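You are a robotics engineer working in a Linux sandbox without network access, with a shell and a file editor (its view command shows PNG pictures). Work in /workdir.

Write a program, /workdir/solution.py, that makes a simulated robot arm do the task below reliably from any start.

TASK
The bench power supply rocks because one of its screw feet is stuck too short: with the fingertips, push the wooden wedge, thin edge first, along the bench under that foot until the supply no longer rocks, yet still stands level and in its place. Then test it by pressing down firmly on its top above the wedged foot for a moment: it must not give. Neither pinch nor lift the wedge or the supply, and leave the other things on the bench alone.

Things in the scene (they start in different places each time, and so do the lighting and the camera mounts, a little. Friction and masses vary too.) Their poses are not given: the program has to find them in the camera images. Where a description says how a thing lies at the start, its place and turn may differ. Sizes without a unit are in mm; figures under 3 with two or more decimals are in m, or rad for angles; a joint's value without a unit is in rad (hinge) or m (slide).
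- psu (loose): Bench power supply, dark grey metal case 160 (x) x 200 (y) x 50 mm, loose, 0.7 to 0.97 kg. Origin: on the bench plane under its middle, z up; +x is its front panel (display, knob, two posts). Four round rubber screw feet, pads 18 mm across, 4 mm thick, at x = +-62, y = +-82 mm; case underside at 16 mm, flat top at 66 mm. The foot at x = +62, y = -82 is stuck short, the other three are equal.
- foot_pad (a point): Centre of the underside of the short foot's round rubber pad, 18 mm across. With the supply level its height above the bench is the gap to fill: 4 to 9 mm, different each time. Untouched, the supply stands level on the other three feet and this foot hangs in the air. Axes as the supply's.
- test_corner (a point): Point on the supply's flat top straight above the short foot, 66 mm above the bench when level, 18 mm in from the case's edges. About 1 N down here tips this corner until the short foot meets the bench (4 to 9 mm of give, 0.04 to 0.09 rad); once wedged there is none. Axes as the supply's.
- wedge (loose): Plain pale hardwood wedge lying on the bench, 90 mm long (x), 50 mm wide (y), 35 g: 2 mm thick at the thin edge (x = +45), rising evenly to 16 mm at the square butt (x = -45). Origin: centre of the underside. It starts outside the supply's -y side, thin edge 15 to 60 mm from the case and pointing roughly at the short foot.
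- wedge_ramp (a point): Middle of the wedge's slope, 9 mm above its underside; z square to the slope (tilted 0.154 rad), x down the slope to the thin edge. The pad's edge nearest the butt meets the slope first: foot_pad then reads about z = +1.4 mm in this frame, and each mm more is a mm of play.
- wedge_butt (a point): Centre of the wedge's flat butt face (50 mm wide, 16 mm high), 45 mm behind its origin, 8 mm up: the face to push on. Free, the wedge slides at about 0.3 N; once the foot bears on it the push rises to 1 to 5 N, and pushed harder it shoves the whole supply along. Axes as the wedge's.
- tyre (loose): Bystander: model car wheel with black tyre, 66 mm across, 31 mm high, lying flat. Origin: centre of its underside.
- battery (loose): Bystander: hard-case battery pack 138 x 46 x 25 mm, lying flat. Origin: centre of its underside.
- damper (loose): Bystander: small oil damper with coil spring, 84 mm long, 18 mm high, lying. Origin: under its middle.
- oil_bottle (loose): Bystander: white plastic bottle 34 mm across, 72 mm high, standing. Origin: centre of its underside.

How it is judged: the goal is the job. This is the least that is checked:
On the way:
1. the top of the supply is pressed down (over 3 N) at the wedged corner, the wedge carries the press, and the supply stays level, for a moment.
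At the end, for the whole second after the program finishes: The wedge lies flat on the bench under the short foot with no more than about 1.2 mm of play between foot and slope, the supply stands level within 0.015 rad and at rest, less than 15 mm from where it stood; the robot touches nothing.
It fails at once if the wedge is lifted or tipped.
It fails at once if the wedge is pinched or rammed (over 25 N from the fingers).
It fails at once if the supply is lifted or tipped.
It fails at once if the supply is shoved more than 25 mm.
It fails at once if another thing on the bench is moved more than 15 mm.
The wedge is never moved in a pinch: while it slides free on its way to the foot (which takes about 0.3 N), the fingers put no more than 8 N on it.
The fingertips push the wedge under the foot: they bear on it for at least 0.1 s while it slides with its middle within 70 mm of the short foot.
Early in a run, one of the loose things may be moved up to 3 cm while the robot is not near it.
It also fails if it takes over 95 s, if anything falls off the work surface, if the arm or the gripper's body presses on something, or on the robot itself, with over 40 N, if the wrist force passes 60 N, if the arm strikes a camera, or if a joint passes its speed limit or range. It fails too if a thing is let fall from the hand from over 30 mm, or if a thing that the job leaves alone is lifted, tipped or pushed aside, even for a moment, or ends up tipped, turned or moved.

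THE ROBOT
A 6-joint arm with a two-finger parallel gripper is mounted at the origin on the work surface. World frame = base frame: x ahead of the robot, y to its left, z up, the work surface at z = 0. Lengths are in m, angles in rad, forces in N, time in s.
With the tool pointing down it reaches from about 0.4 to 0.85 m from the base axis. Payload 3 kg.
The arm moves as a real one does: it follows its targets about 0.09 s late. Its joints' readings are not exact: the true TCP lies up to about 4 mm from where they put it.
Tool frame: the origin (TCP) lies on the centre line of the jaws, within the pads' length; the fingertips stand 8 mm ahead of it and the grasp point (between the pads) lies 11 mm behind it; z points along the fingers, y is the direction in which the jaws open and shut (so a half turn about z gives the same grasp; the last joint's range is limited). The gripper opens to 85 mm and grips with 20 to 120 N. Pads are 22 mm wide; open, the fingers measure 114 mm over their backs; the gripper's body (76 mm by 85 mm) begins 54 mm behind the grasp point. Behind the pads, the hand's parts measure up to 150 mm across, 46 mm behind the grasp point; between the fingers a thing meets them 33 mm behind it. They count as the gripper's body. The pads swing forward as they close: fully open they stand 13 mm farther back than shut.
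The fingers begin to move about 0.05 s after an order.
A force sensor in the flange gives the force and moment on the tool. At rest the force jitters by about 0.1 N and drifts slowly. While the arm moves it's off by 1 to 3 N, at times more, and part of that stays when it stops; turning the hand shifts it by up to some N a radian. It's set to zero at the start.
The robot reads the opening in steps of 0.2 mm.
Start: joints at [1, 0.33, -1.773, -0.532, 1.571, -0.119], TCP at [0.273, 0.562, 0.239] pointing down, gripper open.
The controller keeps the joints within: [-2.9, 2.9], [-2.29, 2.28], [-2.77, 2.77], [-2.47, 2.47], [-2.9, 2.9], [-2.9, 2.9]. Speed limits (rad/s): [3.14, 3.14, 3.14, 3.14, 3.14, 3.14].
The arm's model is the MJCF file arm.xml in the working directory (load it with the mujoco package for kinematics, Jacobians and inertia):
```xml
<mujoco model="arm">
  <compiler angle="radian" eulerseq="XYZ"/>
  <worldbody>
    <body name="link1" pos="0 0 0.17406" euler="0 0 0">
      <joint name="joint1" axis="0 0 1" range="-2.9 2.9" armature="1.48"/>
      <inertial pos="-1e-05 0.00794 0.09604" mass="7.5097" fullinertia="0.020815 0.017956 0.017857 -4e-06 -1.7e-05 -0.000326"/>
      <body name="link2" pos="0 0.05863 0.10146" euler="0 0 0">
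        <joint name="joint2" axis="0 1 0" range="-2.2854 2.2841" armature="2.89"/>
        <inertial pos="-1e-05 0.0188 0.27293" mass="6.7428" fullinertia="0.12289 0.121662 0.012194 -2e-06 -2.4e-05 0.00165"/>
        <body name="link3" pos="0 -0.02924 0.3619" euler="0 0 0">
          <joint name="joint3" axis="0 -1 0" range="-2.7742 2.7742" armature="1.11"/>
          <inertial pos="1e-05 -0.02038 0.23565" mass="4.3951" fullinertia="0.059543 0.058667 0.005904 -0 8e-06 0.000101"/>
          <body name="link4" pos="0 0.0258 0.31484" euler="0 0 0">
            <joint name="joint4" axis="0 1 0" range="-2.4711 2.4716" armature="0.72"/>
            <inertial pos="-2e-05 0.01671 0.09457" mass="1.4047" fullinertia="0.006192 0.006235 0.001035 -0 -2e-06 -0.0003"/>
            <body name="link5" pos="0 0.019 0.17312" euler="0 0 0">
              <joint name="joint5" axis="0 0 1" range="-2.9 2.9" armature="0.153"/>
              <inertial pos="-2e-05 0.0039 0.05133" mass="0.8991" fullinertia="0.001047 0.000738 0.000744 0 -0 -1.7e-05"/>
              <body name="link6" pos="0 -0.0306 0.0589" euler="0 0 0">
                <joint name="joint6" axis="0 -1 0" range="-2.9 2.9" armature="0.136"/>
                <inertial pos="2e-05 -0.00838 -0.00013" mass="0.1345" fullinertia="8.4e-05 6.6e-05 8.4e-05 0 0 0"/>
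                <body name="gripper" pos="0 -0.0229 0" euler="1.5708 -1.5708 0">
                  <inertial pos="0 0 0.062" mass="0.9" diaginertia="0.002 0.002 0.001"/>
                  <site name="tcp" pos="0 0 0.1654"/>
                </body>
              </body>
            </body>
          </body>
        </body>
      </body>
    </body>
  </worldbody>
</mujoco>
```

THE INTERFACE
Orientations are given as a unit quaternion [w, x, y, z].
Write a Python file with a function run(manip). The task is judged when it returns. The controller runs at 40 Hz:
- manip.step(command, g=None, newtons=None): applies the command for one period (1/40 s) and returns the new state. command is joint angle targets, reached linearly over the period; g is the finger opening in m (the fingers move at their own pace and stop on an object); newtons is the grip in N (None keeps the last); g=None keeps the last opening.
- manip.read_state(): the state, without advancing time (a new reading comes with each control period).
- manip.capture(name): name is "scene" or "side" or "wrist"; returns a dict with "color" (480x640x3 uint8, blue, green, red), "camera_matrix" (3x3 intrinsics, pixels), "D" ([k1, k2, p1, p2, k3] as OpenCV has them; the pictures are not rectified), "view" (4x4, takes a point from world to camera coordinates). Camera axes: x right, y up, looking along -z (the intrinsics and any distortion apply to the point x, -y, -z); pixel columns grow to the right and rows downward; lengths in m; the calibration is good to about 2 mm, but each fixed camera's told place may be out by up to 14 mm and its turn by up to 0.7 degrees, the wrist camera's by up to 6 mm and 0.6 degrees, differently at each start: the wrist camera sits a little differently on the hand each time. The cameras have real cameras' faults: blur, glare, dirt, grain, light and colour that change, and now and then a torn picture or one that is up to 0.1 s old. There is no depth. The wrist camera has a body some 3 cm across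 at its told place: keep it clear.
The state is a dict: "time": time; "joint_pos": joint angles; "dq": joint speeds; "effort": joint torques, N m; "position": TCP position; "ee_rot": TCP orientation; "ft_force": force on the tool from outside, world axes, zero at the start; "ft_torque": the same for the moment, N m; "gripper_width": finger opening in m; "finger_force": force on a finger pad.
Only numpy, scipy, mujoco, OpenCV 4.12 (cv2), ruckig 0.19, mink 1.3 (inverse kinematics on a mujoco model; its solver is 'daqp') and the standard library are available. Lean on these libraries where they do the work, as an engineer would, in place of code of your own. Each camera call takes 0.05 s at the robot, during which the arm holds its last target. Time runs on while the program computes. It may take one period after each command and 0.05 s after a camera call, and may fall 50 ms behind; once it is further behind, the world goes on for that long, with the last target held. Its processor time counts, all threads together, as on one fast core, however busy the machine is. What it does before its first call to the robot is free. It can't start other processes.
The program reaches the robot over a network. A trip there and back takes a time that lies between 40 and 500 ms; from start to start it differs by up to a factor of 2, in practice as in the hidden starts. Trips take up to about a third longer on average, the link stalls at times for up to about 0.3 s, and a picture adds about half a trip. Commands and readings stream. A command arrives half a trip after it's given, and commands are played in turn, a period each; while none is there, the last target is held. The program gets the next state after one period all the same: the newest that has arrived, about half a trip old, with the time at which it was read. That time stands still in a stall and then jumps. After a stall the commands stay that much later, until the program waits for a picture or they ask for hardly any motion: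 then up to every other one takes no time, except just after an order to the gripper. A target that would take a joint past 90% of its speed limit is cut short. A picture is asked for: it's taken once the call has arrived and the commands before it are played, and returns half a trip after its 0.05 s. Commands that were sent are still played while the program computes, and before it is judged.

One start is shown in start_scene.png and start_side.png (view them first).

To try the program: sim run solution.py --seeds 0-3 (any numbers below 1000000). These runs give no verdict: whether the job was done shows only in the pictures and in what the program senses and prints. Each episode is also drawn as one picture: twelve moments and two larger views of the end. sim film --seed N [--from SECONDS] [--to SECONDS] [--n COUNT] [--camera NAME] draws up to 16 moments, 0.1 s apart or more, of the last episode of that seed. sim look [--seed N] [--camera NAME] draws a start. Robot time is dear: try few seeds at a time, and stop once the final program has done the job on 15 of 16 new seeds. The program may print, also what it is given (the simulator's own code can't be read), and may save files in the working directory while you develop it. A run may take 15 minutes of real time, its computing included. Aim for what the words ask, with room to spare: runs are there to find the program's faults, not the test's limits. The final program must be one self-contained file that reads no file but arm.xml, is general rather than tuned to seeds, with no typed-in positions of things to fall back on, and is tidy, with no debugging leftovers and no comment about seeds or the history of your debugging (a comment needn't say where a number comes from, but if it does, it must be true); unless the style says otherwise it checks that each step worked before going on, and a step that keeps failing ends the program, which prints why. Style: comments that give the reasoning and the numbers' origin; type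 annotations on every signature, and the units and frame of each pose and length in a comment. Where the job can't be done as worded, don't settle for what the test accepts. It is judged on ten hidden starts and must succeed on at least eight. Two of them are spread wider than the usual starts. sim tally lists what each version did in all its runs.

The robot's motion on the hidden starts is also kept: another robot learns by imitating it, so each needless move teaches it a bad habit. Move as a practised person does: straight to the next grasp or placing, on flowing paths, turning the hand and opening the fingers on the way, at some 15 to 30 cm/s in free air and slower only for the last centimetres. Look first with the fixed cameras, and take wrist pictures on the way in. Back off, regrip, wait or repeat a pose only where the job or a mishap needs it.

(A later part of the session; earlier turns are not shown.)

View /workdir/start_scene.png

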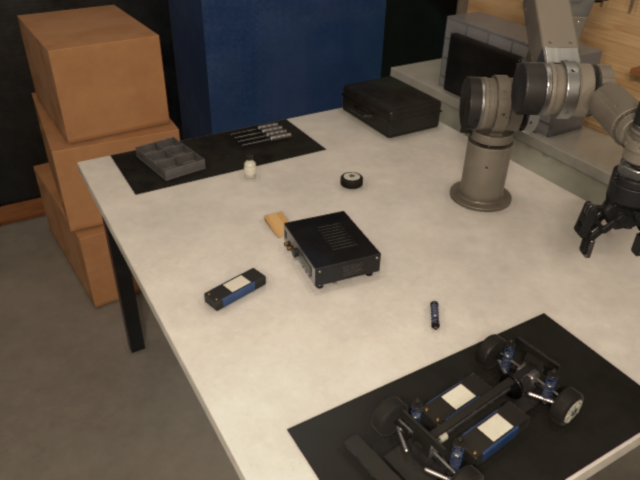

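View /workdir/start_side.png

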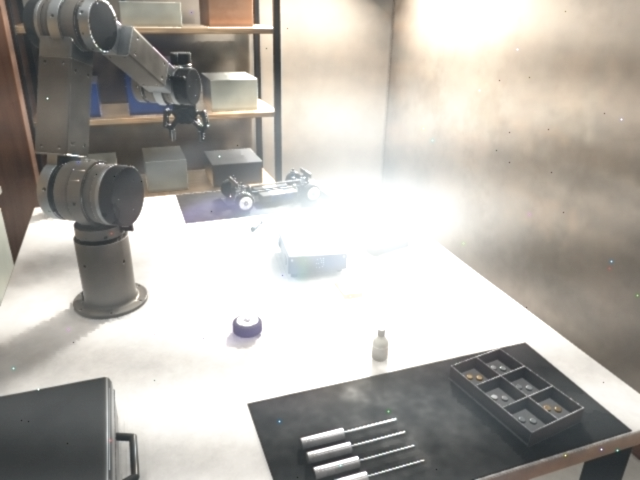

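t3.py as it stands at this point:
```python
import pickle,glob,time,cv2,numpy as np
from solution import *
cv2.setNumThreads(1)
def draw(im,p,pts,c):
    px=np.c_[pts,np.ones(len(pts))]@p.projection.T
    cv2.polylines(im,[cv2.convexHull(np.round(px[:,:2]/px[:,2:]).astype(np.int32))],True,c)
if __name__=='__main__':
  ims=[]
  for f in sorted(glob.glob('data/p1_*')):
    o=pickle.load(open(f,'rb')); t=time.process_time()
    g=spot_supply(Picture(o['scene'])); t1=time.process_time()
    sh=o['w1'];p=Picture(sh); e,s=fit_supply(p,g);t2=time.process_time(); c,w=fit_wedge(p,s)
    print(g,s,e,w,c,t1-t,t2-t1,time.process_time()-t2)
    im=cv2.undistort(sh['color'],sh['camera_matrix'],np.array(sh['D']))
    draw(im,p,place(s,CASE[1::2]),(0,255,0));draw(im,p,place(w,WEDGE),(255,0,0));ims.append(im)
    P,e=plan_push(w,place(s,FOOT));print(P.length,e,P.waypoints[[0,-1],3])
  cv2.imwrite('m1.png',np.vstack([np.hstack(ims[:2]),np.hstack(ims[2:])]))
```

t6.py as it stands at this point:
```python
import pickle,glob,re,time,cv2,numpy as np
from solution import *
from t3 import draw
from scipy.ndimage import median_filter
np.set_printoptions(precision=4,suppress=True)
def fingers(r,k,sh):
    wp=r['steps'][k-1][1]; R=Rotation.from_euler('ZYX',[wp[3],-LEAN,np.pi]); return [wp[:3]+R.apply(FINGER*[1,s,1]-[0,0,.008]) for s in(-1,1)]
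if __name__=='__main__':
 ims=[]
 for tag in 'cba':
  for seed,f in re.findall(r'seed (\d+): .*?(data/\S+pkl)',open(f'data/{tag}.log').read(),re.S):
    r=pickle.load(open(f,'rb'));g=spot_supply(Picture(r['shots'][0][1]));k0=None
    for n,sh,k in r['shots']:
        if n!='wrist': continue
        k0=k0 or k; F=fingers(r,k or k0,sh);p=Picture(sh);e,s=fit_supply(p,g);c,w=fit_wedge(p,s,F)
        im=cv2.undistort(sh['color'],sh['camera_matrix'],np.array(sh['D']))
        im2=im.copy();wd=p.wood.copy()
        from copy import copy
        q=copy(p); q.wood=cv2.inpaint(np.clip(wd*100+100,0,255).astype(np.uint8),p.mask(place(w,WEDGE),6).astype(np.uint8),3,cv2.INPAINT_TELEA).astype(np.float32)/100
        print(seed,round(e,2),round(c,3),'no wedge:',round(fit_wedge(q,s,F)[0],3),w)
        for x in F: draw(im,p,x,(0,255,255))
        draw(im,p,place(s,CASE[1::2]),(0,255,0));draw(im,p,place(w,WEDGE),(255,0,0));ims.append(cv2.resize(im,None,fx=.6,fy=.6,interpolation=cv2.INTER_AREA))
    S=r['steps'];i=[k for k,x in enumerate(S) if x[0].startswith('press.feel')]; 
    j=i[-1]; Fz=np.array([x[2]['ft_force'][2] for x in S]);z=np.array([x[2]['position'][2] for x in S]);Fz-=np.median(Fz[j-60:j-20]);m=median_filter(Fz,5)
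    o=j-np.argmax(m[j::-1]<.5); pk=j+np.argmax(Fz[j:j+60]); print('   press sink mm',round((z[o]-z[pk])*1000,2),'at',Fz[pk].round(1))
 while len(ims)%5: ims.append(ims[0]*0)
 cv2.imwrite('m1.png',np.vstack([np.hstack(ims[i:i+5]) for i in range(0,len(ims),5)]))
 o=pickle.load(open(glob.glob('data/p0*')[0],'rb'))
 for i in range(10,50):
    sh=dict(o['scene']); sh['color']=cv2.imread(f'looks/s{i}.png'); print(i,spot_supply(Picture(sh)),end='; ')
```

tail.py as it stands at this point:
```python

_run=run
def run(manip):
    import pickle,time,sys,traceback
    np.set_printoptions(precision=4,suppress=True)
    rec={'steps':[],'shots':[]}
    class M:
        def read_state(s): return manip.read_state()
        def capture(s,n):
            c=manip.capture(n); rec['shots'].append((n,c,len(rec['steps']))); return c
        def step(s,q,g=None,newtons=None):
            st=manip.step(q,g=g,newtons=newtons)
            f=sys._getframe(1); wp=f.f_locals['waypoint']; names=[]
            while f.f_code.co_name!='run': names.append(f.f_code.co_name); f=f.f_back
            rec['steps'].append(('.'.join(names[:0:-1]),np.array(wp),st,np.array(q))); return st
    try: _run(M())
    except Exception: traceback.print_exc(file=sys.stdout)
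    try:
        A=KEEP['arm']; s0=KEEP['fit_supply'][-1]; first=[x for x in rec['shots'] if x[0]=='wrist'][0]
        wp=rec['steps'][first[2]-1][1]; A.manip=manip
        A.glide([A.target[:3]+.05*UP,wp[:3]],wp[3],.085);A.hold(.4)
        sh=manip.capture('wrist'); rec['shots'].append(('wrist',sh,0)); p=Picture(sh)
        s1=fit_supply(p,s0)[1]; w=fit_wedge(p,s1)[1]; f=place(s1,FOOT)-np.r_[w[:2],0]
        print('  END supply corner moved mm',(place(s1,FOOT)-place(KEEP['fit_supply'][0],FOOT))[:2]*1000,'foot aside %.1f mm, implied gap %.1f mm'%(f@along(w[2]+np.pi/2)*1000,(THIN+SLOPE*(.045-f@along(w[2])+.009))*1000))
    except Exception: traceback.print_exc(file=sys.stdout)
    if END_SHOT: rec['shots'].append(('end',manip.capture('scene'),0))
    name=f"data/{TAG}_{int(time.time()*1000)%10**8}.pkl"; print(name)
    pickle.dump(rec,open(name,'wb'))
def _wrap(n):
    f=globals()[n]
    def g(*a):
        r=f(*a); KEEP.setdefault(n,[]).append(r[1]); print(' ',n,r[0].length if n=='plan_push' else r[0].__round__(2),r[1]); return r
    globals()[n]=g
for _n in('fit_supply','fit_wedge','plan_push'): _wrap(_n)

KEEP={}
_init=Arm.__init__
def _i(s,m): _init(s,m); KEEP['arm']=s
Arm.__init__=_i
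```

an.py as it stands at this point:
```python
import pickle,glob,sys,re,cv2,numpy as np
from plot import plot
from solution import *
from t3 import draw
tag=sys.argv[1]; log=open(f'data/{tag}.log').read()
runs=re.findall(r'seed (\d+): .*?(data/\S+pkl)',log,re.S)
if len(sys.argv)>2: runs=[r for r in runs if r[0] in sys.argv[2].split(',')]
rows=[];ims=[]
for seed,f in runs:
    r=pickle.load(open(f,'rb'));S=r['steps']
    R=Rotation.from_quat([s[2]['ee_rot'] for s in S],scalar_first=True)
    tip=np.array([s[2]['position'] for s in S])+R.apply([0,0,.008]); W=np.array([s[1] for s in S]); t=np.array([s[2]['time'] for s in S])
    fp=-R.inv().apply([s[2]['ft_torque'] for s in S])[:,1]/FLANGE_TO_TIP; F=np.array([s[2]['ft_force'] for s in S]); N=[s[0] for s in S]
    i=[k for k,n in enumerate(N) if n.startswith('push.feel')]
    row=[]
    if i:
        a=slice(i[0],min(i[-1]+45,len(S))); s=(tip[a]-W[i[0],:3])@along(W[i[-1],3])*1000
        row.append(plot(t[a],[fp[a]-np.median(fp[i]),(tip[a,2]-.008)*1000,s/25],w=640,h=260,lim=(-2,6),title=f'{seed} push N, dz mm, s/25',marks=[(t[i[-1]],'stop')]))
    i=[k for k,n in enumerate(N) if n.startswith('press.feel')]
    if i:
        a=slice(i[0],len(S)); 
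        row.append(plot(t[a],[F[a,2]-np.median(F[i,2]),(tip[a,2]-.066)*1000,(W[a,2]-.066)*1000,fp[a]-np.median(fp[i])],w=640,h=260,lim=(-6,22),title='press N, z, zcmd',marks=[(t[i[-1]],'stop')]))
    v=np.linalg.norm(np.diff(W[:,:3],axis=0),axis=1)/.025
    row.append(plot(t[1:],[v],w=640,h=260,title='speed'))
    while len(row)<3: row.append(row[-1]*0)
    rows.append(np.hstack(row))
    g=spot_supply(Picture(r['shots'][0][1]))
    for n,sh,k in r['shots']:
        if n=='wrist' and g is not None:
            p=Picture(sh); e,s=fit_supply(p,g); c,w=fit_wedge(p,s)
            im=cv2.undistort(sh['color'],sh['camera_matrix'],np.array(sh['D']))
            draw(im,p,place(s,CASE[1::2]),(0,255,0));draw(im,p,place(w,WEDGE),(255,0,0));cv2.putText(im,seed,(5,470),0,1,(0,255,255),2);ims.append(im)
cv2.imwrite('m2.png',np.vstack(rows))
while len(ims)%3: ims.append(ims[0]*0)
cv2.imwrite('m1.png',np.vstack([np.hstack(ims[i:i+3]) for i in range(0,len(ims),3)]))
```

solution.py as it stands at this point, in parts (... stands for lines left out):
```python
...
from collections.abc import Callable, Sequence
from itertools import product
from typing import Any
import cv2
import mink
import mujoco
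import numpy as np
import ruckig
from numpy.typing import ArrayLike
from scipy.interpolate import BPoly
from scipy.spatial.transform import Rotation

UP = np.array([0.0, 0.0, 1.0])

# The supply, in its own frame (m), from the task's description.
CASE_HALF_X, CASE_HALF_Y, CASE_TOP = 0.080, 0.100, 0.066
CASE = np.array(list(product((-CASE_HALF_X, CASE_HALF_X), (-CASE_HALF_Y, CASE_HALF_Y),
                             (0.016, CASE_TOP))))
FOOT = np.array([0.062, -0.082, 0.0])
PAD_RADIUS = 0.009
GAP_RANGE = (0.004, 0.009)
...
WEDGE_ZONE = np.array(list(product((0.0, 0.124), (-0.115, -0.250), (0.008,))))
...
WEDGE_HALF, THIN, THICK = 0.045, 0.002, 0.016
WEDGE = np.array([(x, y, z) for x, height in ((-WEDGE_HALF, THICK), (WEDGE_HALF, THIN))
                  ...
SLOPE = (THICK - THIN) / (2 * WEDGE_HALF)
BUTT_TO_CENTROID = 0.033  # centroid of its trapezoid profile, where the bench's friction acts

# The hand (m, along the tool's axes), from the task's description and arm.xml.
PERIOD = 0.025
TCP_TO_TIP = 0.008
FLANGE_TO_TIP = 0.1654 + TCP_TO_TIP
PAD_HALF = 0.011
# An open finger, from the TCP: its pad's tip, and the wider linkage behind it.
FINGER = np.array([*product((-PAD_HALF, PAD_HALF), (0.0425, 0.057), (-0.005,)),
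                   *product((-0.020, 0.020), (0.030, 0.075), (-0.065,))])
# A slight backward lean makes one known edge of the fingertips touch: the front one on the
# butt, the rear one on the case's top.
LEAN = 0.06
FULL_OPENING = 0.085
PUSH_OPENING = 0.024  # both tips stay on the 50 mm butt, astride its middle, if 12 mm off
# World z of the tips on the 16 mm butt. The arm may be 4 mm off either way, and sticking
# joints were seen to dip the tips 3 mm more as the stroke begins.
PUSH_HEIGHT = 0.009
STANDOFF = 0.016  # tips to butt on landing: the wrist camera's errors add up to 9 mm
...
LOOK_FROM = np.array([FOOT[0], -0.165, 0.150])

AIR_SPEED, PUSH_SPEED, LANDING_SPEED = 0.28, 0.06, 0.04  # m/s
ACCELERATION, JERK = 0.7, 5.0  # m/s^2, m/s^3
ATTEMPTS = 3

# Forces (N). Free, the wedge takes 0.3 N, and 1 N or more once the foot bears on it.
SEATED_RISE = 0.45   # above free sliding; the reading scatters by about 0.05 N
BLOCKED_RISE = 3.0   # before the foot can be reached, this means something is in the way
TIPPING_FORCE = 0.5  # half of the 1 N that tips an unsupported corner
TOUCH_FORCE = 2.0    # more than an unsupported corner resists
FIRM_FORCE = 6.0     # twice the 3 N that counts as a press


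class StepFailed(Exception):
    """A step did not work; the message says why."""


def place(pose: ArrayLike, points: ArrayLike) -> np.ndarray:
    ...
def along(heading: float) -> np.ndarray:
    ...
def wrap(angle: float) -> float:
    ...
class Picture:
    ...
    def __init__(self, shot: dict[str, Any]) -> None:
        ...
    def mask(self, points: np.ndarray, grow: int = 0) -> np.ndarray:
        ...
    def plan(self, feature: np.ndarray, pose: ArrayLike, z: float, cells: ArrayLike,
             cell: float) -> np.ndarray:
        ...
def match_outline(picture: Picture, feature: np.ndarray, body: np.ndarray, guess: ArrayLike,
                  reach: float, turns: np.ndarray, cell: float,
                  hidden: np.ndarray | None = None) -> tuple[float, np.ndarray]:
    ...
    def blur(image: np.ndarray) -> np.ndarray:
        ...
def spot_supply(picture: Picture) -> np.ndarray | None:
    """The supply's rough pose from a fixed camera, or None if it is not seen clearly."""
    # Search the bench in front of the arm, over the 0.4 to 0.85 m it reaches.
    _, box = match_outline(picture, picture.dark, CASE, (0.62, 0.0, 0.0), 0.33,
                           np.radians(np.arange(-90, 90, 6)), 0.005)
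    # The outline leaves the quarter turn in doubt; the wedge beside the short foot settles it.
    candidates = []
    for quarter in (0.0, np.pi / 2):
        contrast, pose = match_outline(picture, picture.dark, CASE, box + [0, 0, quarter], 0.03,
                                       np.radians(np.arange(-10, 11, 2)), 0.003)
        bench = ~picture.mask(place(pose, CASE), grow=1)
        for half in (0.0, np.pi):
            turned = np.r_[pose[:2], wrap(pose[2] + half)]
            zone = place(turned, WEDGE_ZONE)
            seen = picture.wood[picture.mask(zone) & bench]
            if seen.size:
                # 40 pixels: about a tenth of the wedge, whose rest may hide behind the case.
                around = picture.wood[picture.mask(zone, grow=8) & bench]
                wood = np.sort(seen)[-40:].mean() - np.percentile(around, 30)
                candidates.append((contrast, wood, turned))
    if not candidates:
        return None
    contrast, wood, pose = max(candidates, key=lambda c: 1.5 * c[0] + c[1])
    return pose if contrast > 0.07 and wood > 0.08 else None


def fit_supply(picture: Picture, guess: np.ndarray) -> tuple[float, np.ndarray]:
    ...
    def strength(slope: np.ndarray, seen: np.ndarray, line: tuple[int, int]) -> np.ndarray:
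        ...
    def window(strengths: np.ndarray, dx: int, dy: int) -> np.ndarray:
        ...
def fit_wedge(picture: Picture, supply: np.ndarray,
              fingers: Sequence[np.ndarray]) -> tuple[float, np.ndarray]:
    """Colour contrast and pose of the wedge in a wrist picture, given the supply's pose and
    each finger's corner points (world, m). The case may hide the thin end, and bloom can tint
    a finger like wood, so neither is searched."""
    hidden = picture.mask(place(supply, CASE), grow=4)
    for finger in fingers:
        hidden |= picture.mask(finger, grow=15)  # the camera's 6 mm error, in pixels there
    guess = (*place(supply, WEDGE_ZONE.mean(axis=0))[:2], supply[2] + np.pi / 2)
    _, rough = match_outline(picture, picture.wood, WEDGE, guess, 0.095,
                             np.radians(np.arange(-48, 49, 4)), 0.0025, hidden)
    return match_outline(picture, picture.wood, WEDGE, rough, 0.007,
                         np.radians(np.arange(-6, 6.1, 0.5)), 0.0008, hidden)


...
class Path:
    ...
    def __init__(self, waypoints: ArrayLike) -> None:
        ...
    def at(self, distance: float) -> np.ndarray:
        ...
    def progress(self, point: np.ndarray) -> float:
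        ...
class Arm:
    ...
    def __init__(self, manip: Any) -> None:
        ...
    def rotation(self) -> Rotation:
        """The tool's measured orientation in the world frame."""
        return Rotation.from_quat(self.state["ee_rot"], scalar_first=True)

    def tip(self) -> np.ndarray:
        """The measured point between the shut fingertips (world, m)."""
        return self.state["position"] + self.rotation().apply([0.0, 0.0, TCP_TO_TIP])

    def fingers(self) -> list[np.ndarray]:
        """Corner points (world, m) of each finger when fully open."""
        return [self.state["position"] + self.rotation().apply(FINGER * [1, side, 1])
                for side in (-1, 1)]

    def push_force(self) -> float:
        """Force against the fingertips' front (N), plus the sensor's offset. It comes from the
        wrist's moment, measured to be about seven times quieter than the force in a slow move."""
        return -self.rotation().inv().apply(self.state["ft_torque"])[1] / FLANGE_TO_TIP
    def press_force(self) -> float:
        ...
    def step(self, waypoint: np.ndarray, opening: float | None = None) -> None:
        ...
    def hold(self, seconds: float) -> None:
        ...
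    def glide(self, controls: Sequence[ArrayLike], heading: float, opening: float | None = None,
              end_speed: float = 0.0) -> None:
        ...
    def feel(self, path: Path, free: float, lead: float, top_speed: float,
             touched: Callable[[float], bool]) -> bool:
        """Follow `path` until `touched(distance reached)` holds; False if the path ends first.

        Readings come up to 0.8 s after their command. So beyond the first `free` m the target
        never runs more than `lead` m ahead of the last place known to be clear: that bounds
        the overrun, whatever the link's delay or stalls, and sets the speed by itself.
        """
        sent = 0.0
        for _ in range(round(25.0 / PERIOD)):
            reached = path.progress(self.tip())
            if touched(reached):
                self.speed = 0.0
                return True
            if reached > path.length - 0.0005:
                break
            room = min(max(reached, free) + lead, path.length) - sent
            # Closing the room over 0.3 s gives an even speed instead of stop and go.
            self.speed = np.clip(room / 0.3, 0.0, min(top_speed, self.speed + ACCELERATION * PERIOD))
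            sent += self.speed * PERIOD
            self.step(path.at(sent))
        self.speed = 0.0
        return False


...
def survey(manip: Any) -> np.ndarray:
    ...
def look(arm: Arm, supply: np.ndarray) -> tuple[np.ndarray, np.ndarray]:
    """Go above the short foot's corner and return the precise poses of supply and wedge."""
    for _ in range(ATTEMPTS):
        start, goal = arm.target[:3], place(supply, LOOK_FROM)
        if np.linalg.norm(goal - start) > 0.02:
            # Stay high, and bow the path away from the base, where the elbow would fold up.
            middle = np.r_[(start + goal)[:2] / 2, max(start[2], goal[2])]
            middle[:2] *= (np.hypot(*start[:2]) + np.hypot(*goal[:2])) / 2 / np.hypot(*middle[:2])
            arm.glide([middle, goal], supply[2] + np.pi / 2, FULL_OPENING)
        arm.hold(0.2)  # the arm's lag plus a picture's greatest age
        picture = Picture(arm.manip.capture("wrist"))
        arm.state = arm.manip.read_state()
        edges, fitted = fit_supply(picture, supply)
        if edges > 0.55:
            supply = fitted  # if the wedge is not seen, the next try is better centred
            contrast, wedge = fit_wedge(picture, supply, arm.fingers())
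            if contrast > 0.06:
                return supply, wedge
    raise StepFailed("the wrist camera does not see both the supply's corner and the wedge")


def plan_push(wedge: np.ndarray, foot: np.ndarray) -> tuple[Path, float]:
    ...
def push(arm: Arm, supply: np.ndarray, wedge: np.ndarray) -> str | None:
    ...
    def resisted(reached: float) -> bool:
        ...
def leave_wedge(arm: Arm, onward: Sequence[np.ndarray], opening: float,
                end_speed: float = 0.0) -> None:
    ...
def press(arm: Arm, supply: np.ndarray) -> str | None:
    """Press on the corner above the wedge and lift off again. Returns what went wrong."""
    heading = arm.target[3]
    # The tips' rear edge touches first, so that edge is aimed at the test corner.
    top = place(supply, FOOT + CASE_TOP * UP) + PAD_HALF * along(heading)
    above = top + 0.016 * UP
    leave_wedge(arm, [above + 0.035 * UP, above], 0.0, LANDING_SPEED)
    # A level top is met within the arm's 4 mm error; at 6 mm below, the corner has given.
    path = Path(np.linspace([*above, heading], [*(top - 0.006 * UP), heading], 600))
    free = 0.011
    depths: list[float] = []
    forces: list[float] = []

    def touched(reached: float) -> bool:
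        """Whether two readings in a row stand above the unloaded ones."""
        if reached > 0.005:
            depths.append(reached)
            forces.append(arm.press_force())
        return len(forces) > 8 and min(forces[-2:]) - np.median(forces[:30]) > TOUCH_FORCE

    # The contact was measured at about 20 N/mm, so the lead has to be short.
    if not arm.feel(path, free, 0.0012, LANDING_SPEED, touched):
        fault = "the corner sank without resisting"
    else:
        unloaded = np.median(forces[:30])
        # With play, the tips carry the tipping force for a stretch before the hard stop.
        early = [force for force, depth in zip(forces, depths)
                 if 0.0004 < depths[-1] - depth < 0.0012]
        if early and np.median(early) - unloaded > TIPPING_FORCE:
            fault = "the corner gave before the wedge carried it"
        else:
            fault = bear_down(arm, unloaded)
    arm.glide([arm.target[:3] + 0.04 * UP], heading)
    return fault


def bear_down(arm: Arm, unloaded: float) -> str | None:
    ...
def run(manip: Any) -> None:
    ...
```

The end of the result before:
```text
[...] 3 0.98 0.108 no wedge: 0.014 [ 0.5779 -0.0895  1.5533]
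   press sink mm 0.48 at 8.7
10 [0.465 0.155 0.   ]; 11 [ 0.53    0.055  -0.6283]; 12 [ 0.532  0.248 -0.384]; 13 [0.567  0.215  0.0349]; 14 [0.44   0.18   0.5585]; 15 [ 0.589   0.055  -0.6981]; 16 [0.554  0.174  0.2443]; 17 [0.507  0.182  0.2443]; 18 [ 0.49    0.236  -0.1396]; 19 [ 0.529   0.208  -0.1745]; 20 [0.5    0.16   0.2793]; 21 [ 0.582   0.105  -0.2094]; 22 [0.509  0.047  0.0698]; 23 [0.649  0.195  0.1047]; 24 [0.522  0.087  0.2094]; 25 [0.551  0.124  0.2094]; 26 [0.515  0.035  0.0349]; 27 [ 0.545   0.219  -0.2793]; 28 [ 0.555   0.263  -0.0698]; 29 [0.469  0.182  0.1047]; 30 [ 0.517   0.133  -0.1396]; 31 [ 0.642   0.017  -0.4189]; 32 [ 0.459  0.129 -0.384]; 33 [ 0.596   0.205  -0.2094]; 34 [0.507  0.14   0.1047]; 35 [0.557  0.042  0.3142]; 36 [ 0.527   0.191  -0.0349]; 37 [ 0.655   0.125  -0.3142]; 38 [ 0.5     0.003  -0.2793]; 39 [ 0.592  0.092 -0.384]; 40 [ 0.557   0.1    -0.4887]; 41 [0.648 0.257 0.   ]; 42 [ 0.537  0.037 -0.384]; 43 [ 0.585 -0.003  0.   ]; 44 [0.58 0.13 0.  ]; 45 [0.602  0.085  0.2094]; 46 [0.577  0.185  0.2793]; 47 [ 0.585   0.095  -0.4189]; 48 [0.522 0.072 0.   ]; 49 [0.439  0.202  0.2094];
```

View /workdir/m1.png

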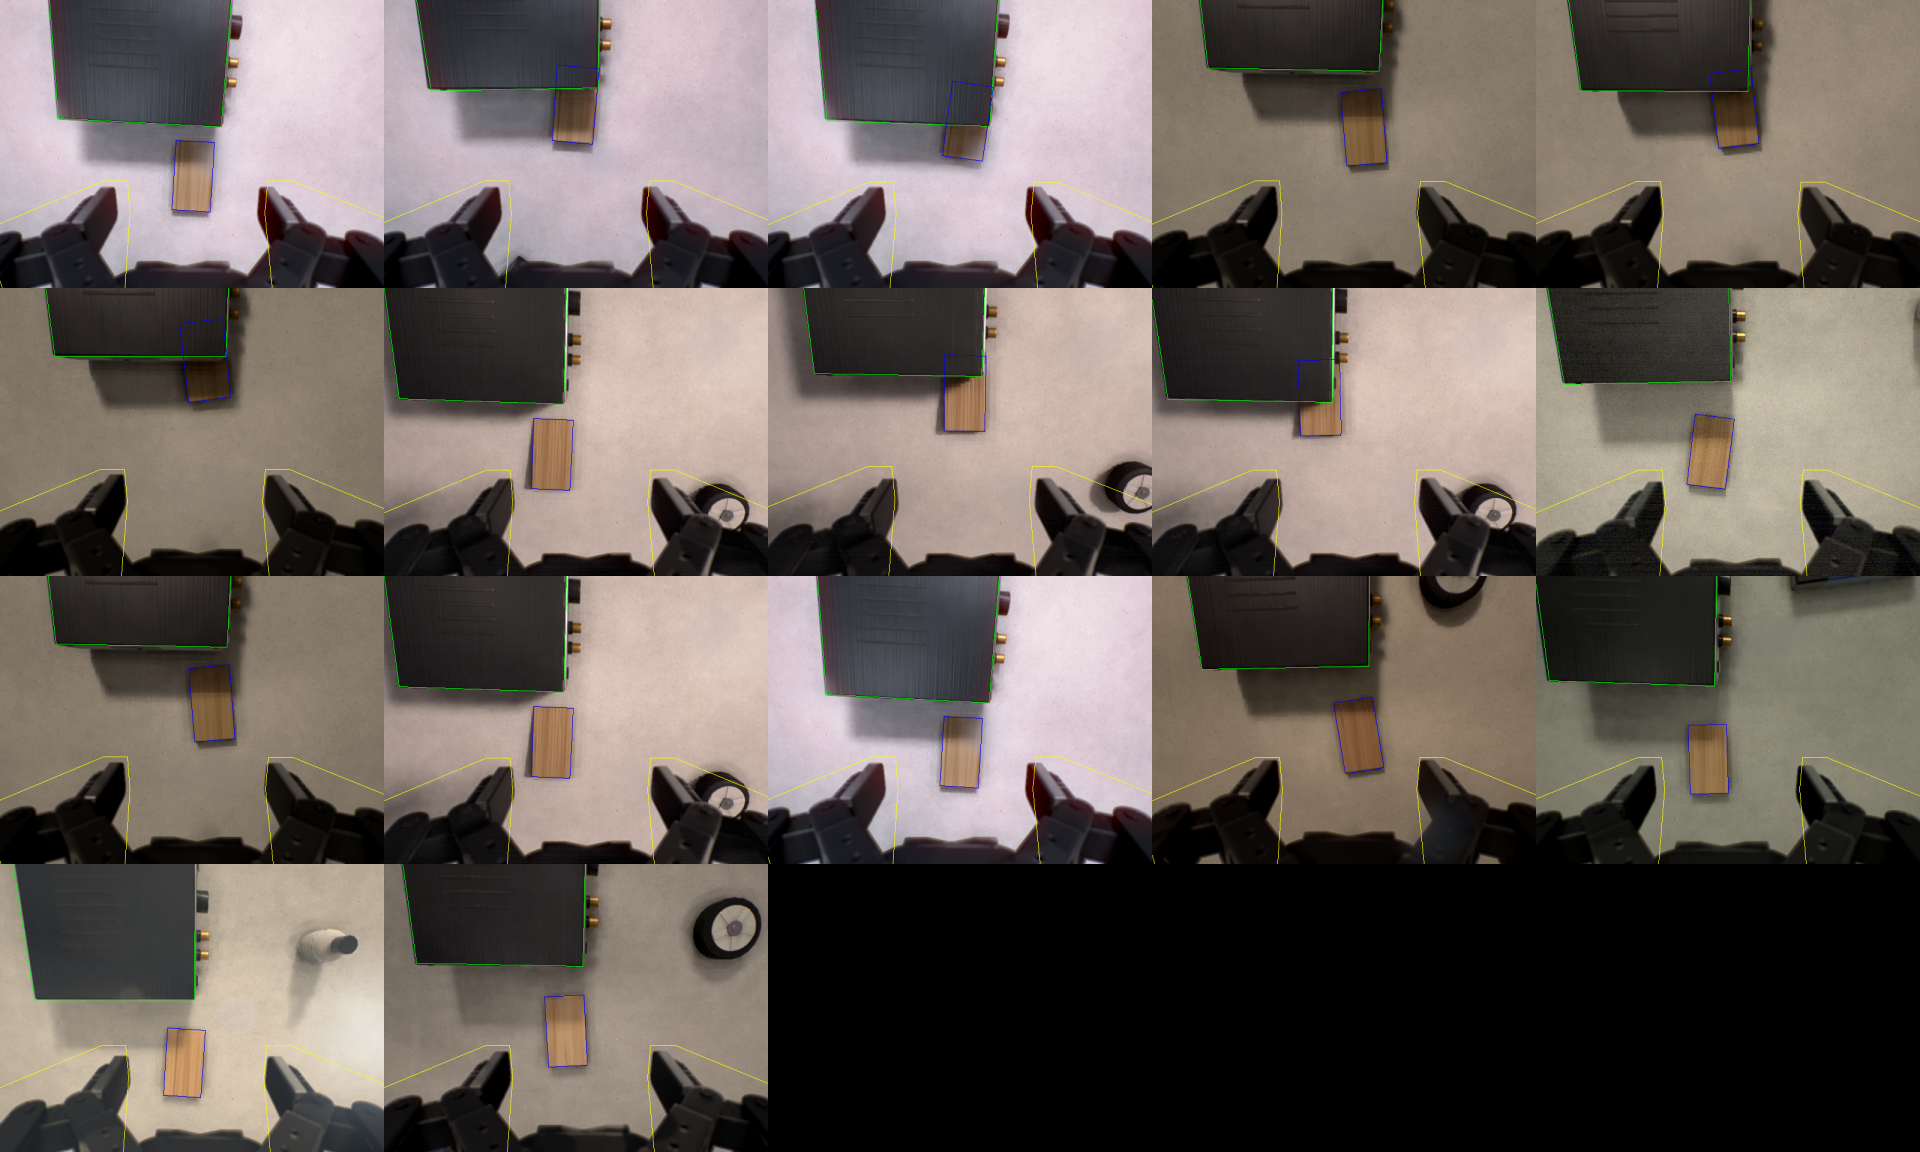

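```bash
cd /workdir; python - <<'E'
s=open('solution.py').read()
def rep(a,b):
    global s
    assert s.count(a)==1,a
    s=s.replace(a,b)
rep('''# An open finger, from the TCP: its pad's tip, and the wider linkage behind it.
FINGER = np.array([*product((-PAD_HALF, PAD_HALF), (0.0425, 0.057), (-0.005,)),
                   *product((-0.020, 0.020), (0.030, 0.075), (-0.065,))])
''','''# What the open hand hides from the wrist camera, from the TCP, checked against its pictures:
# each finger (pad's tip to linkage) and the palm between them.
FINGER = np.array([*product((-PAD_HALF, PAD_HALF), (0.0425, 0.057), (-0.005,)),
                   *product((-0.020, 0.020), (0.030, 0.075), (-0.065,))])
PALM = np.array(list(product((-0.020, 0.006), (-0.030, 0.030), (-0.065,))))
''')
rep('''    def fingers(self) -> list[np.ndarray]:
        """Corner points (world, m) of each finger when fully open."""
        return [self.state["position"] + self.rotation().apply(FINGER * [1, side, 1])
                for side in (-1, 1)]''','''    def hand(self) -> list[np.ndarray]:
        """Corner points (world, m) of each part of the open hand."""
        return [self.state["position"] + self.rotation().apply(part)
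                for part in (FINGER, FINGER * [1, -1, 1], PALM)]''')
rep("arm.fingers())\n            if contrast > 0.06:","arm.hand())\n            if contrast > 0.04:  # measured: 0.12 for a whole wedge, under 0.03 with none")
rep('''              fingers: Sequence[np.ndarray]) -> tuple[float, np.ndarray]:
    """Colour contrast and pose of the wedge in a wrist picture, given the supply's pose and
    each finger's corner points (world, m). The case may hide the thin end, and bloom can tint
    a finger like wood, so neither is searched."""''','''              hand: Sequence[np.ndarray]) -> tuple[float, np.ndarray]:
    """Colour contrast and pose of the wedge in a wrist picture, given the supply's pose and the
    corner points (world, m) of the hand's parts. Case and hand are masked: either may hide an
    end of the wedge and pass for its edge, and bloom can tint a finger like wood."""''')
rep('''    for finger in fingers:
        hidden |= picture.mask(finger, grow=15)  # the camera's 6 mm error, in pixels there''','''    for part in hand:
        hidden |= picture.mask(part, grow=15)  # about the camera's 6 mm error at the tips''')
rep("1.5 * c[0] + c[1])\n    return pose if contrast > 0.07 and","2 * c[0] + c[1])\n    return pose if contrast > 0.05 and")
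rep("        if edges > 0.55:\n","        if edges > 0.55:  # more than any one edge can score alone\n")
rep('''SEATED_RISE = 0.45   # above free sliding; the reading scatters by about 0.05 N
BLOCKED_RISE = 3.0   # before the foot can be reached, this means something is in the way
TIPPING_FORCE = 0.5  # half of the 1 N that tips an unsupported corner
TOUCH_FORCE = 2.0    # more than an unsupported corner resists
FIRM_FORCE = 6.0     # twice the 3 N that counts as a press
''','''SEATED_RISE = 0.5   # above free sliding; the reading scatters by about 0.05 N
BLOCKED_RISE = 3.0  # before the foot can be reached, this means something is in the way
ONSET_FORCE = 0.5   # half of the 1 N that tips an unsupported corner
TOUCH_FORCE = 1.5   # well above the 0.2 N scatter of the vertical force in a slow descent
FIRM_FORCE = 6.0    # twice the 3 N that counts as a press
STIFFNESS = 23e3    # N/m, measured with the fingertips on a well wedged corner
MAX_GIVE = 0.0006   # m beyond that elastic sag: half the play the task allows
''')
rep('''        sent = 0.0
        for _ in range(round(25.0 / PERIOD)):
            reached = path.progress(self.tip())
            if touched(reached):
                self.speed = 0.0
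                return True
''','''        sent, read_at = 0.0, -np.inf
        for _ in range(round(25.0 / PERIOD)):
            reached = path.progress(self.tip())
            fresh, read_at = self.state["time"] > read_at, self.state["time"]
            if fresh and touched(reached):  # a stall repeats one reading, which proves nothing
                self.speed = 0.0
                return True
''')
a=s.index("    free = 0.011\n");b=s.index("def run(")
s=s[:a]+'''    heights: list[float] = []
    forces: list[float] = []

    def touched(reached: float) -> bool:
        """Whether three readings in a row stand above the first, unloaded ones."""
        if reached > 0.005:
            heights.append(arm.tip()[2])
            forces.append(arm.press_force())
        return len(forces) > 8 and min(forces[-3:]) - np.median(forces[:30]) > TOUCH_FORCE

    # The first 11 mm are free whatever that error. The contact is stiff, so the lead is short.
    if arm.feel(path, 0.011, 0.0012, LANDING_SPEED, touched):
        unloaded = np.median(forces[:30])
        clear = np.flatnonzero(median_filter(forces, 5) - unloaded < ONSET_FORCE)
        fault = bear_down(arm, unloaded, heights[clear[-1]])
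    else:
        fault = "the corner sank without resisting"
    arm.glide([arm.target[:3] + 0.04 * UP], heading)
    return fault


def bear_down(arm: Arm, unloaded: float, surface: float) -> str | None:
    """Press firmly for half a second and watch for give. `unloaded` is the press force's reading
    in free air (N), `surface` the tips' world z (m) when they first took load. Returns what
    went wrong."""
    firm_since = None
    for _ in range(round(5.0 / PERIOD)):
        load, now = arm.press_force() - unloaded, arm.state["time"]
        if surface - arm.tip()[2] > MAX_GIVE + load / STIFFNESS:
            return "the corner gave under the press"
        if firm_since is None and load > FIRM_FORCE:
            firm_since = now
        elif load < 0.75 * FIRM_FORCE:
            firm_since = None
        if firm_since is not None and now - firm_since > 0.5:
            print(f"Pressed the corner with {load:.0f} N and it did not give.")
            return None
        sink = 0.0003 * PERIOD if firm_since is None else 0.0  # 0.3 mm/s adds 7 N a second
        arm.step(arm.target - [0.0, 0.0, sink, 0.0])
    return "the press never became firm"


'''+s[b:]
rep("from scipy.spatial","from scipy.ndimage import median_filter\nfrom scipy.spatial")
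open('solution.py','w').write(s)
E
sed -i 's/fit_wedge(p,s1)/fit_wedge(p,s1,(setattr(A,"state",manip.read_state()),A.hand())[1])/' tail.py
sed -i 's/for s in(-1,1)\]/for s in(-1,1)]+[wp[:3]+R.apply(PALM-[0,0,.008])]/' t6.py
sed -i 's/c,w=fit_wedge(p,s)/c,w=fit_wedge(p,s,fingers(r,k or r["shots"][1][2],sh))/; s/^from t3 import draw/from t3 import draw\nfrom t6 import fingers/' an.py
for s in $(seq 50 169); do f=$(sim look --seed $s | awk '{print $2}'); mv $f looks/s$s.png; done
cat > t7.py <<'E'
import pickle,glob,cv2,numpy as np,solution
from solution import *
from t3 import draw
o=pickle.load(open(glob.glob('data/p0*')[0],'rb'));R=[]
for i in range(10,170):
    sh=dict(o['scene']); sh['color']=cv2.imread(f'looks/s{i}.png');p=Picture(sh);g=spot_supply(p)
    T=np.radians(np.arange(-90,90,6));c,b=match_outline(p,p.dark,CASE,(.62,0,0),.33,T,.005)
    c2,b2=match_outline(p,p.dark,CASE,(.62,0,0),.33,T,.005,p.mask(place(b,CASE),6))
    im=sh['color'].copy()
    if g is not None: draw(im,p,place(g,CASE),(0,255,0));draw(im,p,place(g,[FOOT+[0,0,.066],FOOT+[.005,0,.066]]),(0,0,255))
    draw(im,p,place(b2,CASE),(255,0,255))
    cv2.putText(im,str(i),(70,410),0,.8,(0,255,255),2);R.append((c/c2 if g is not None and abs(g[2])<.9 else 0,i,c,c2,g,im[100:420,60:540]))
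R.sort(key=lambda r:r[0])
for r in R[:12]: print(r[:5])
G=np.array([r[4] for r in R if r[4] is not None]);print(len(G),G.min(0),G.max(0))
cv2.imwrite('m1.png',np.vstack([np.hstack([r[5] for r in R[i:i+4]]) for i in (0,4,8)]))
for k in range(7,13):
    sh=dict(o['side']); sh['color']=cv2.imread(f'pics/look_{k}.png');print('side',k-6,spot_supply(Picture(sh)))
E
python t7.py
```

View /workdir/m1.png

```text
(0, 81, 0.24726472795009613, 0.11536896228790283, None)
(0, 84, 0.3734854757785797, 0.15335670113563538, array([ 0.568    ,  0.252    , -2.7925268]))
(0, 93, 0.35977599024772644, 0.1767931431531906, array([0.637     , 0.168     , 3.00196631]))
(0, 157, 0.409567654132843, 0.23573629558086395, array([ 0.531     ,  0.285     , -3.07177948]))
(0, 169, 0.3051227331161499, 0.21307840943336487, array([ 0.591     ,  0.272     , -2.93215314]))
(1.147548633112502, 124, 0.29690685868263245, 0.2587313950061798, array([0.497     , 0.232     , 0.62831853]))
(1.1989357116986599, 138, 0.19730696082115173, 0.16456842422485352, array([ 0.431     , -0.282     ,  0.03490659]))
(1.2066679505839193, 126, 0.2847602963447571, 0.23598894476890564, array([ 0.564    ,  0.153    , -0.2443461]))
(1.2521649378549788, 12, 0.22868135571479797, 0.1826287806034088, array([ 0.532     ,  0.248     , -0.38397244]))
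(1.2679250782821434, 56, 0.21636004745960236, 0.17064103484153748, array([0.504     , 0.087     , 0.52359878]))
(1.3614734504773187, 50, 0.28911900520324707, 0.21235743165016174, array([0.467     , 0.232     , 0.48869219]))
(1.3643189945562082, 71, 0.33738380670547485, 0.24729099869728088, array([0.516     , 0.197     , 0.13962634]))
159 [ 0.412      -0.282      -3.07177948] [0.683      0.317      3.00196631]
side 1 [ 0.498      -0.002       0.06981317]
side 2 [0.532 0.083 0.   ]
side 3 [ 0.525       0.049      -0.13962634]
side 4 [ 0.565       0.129      -0.13962634]
side 5 [0.523      0.355      1.32645023]
side 6 [ 0.438      -0.009       0.03490659]
```

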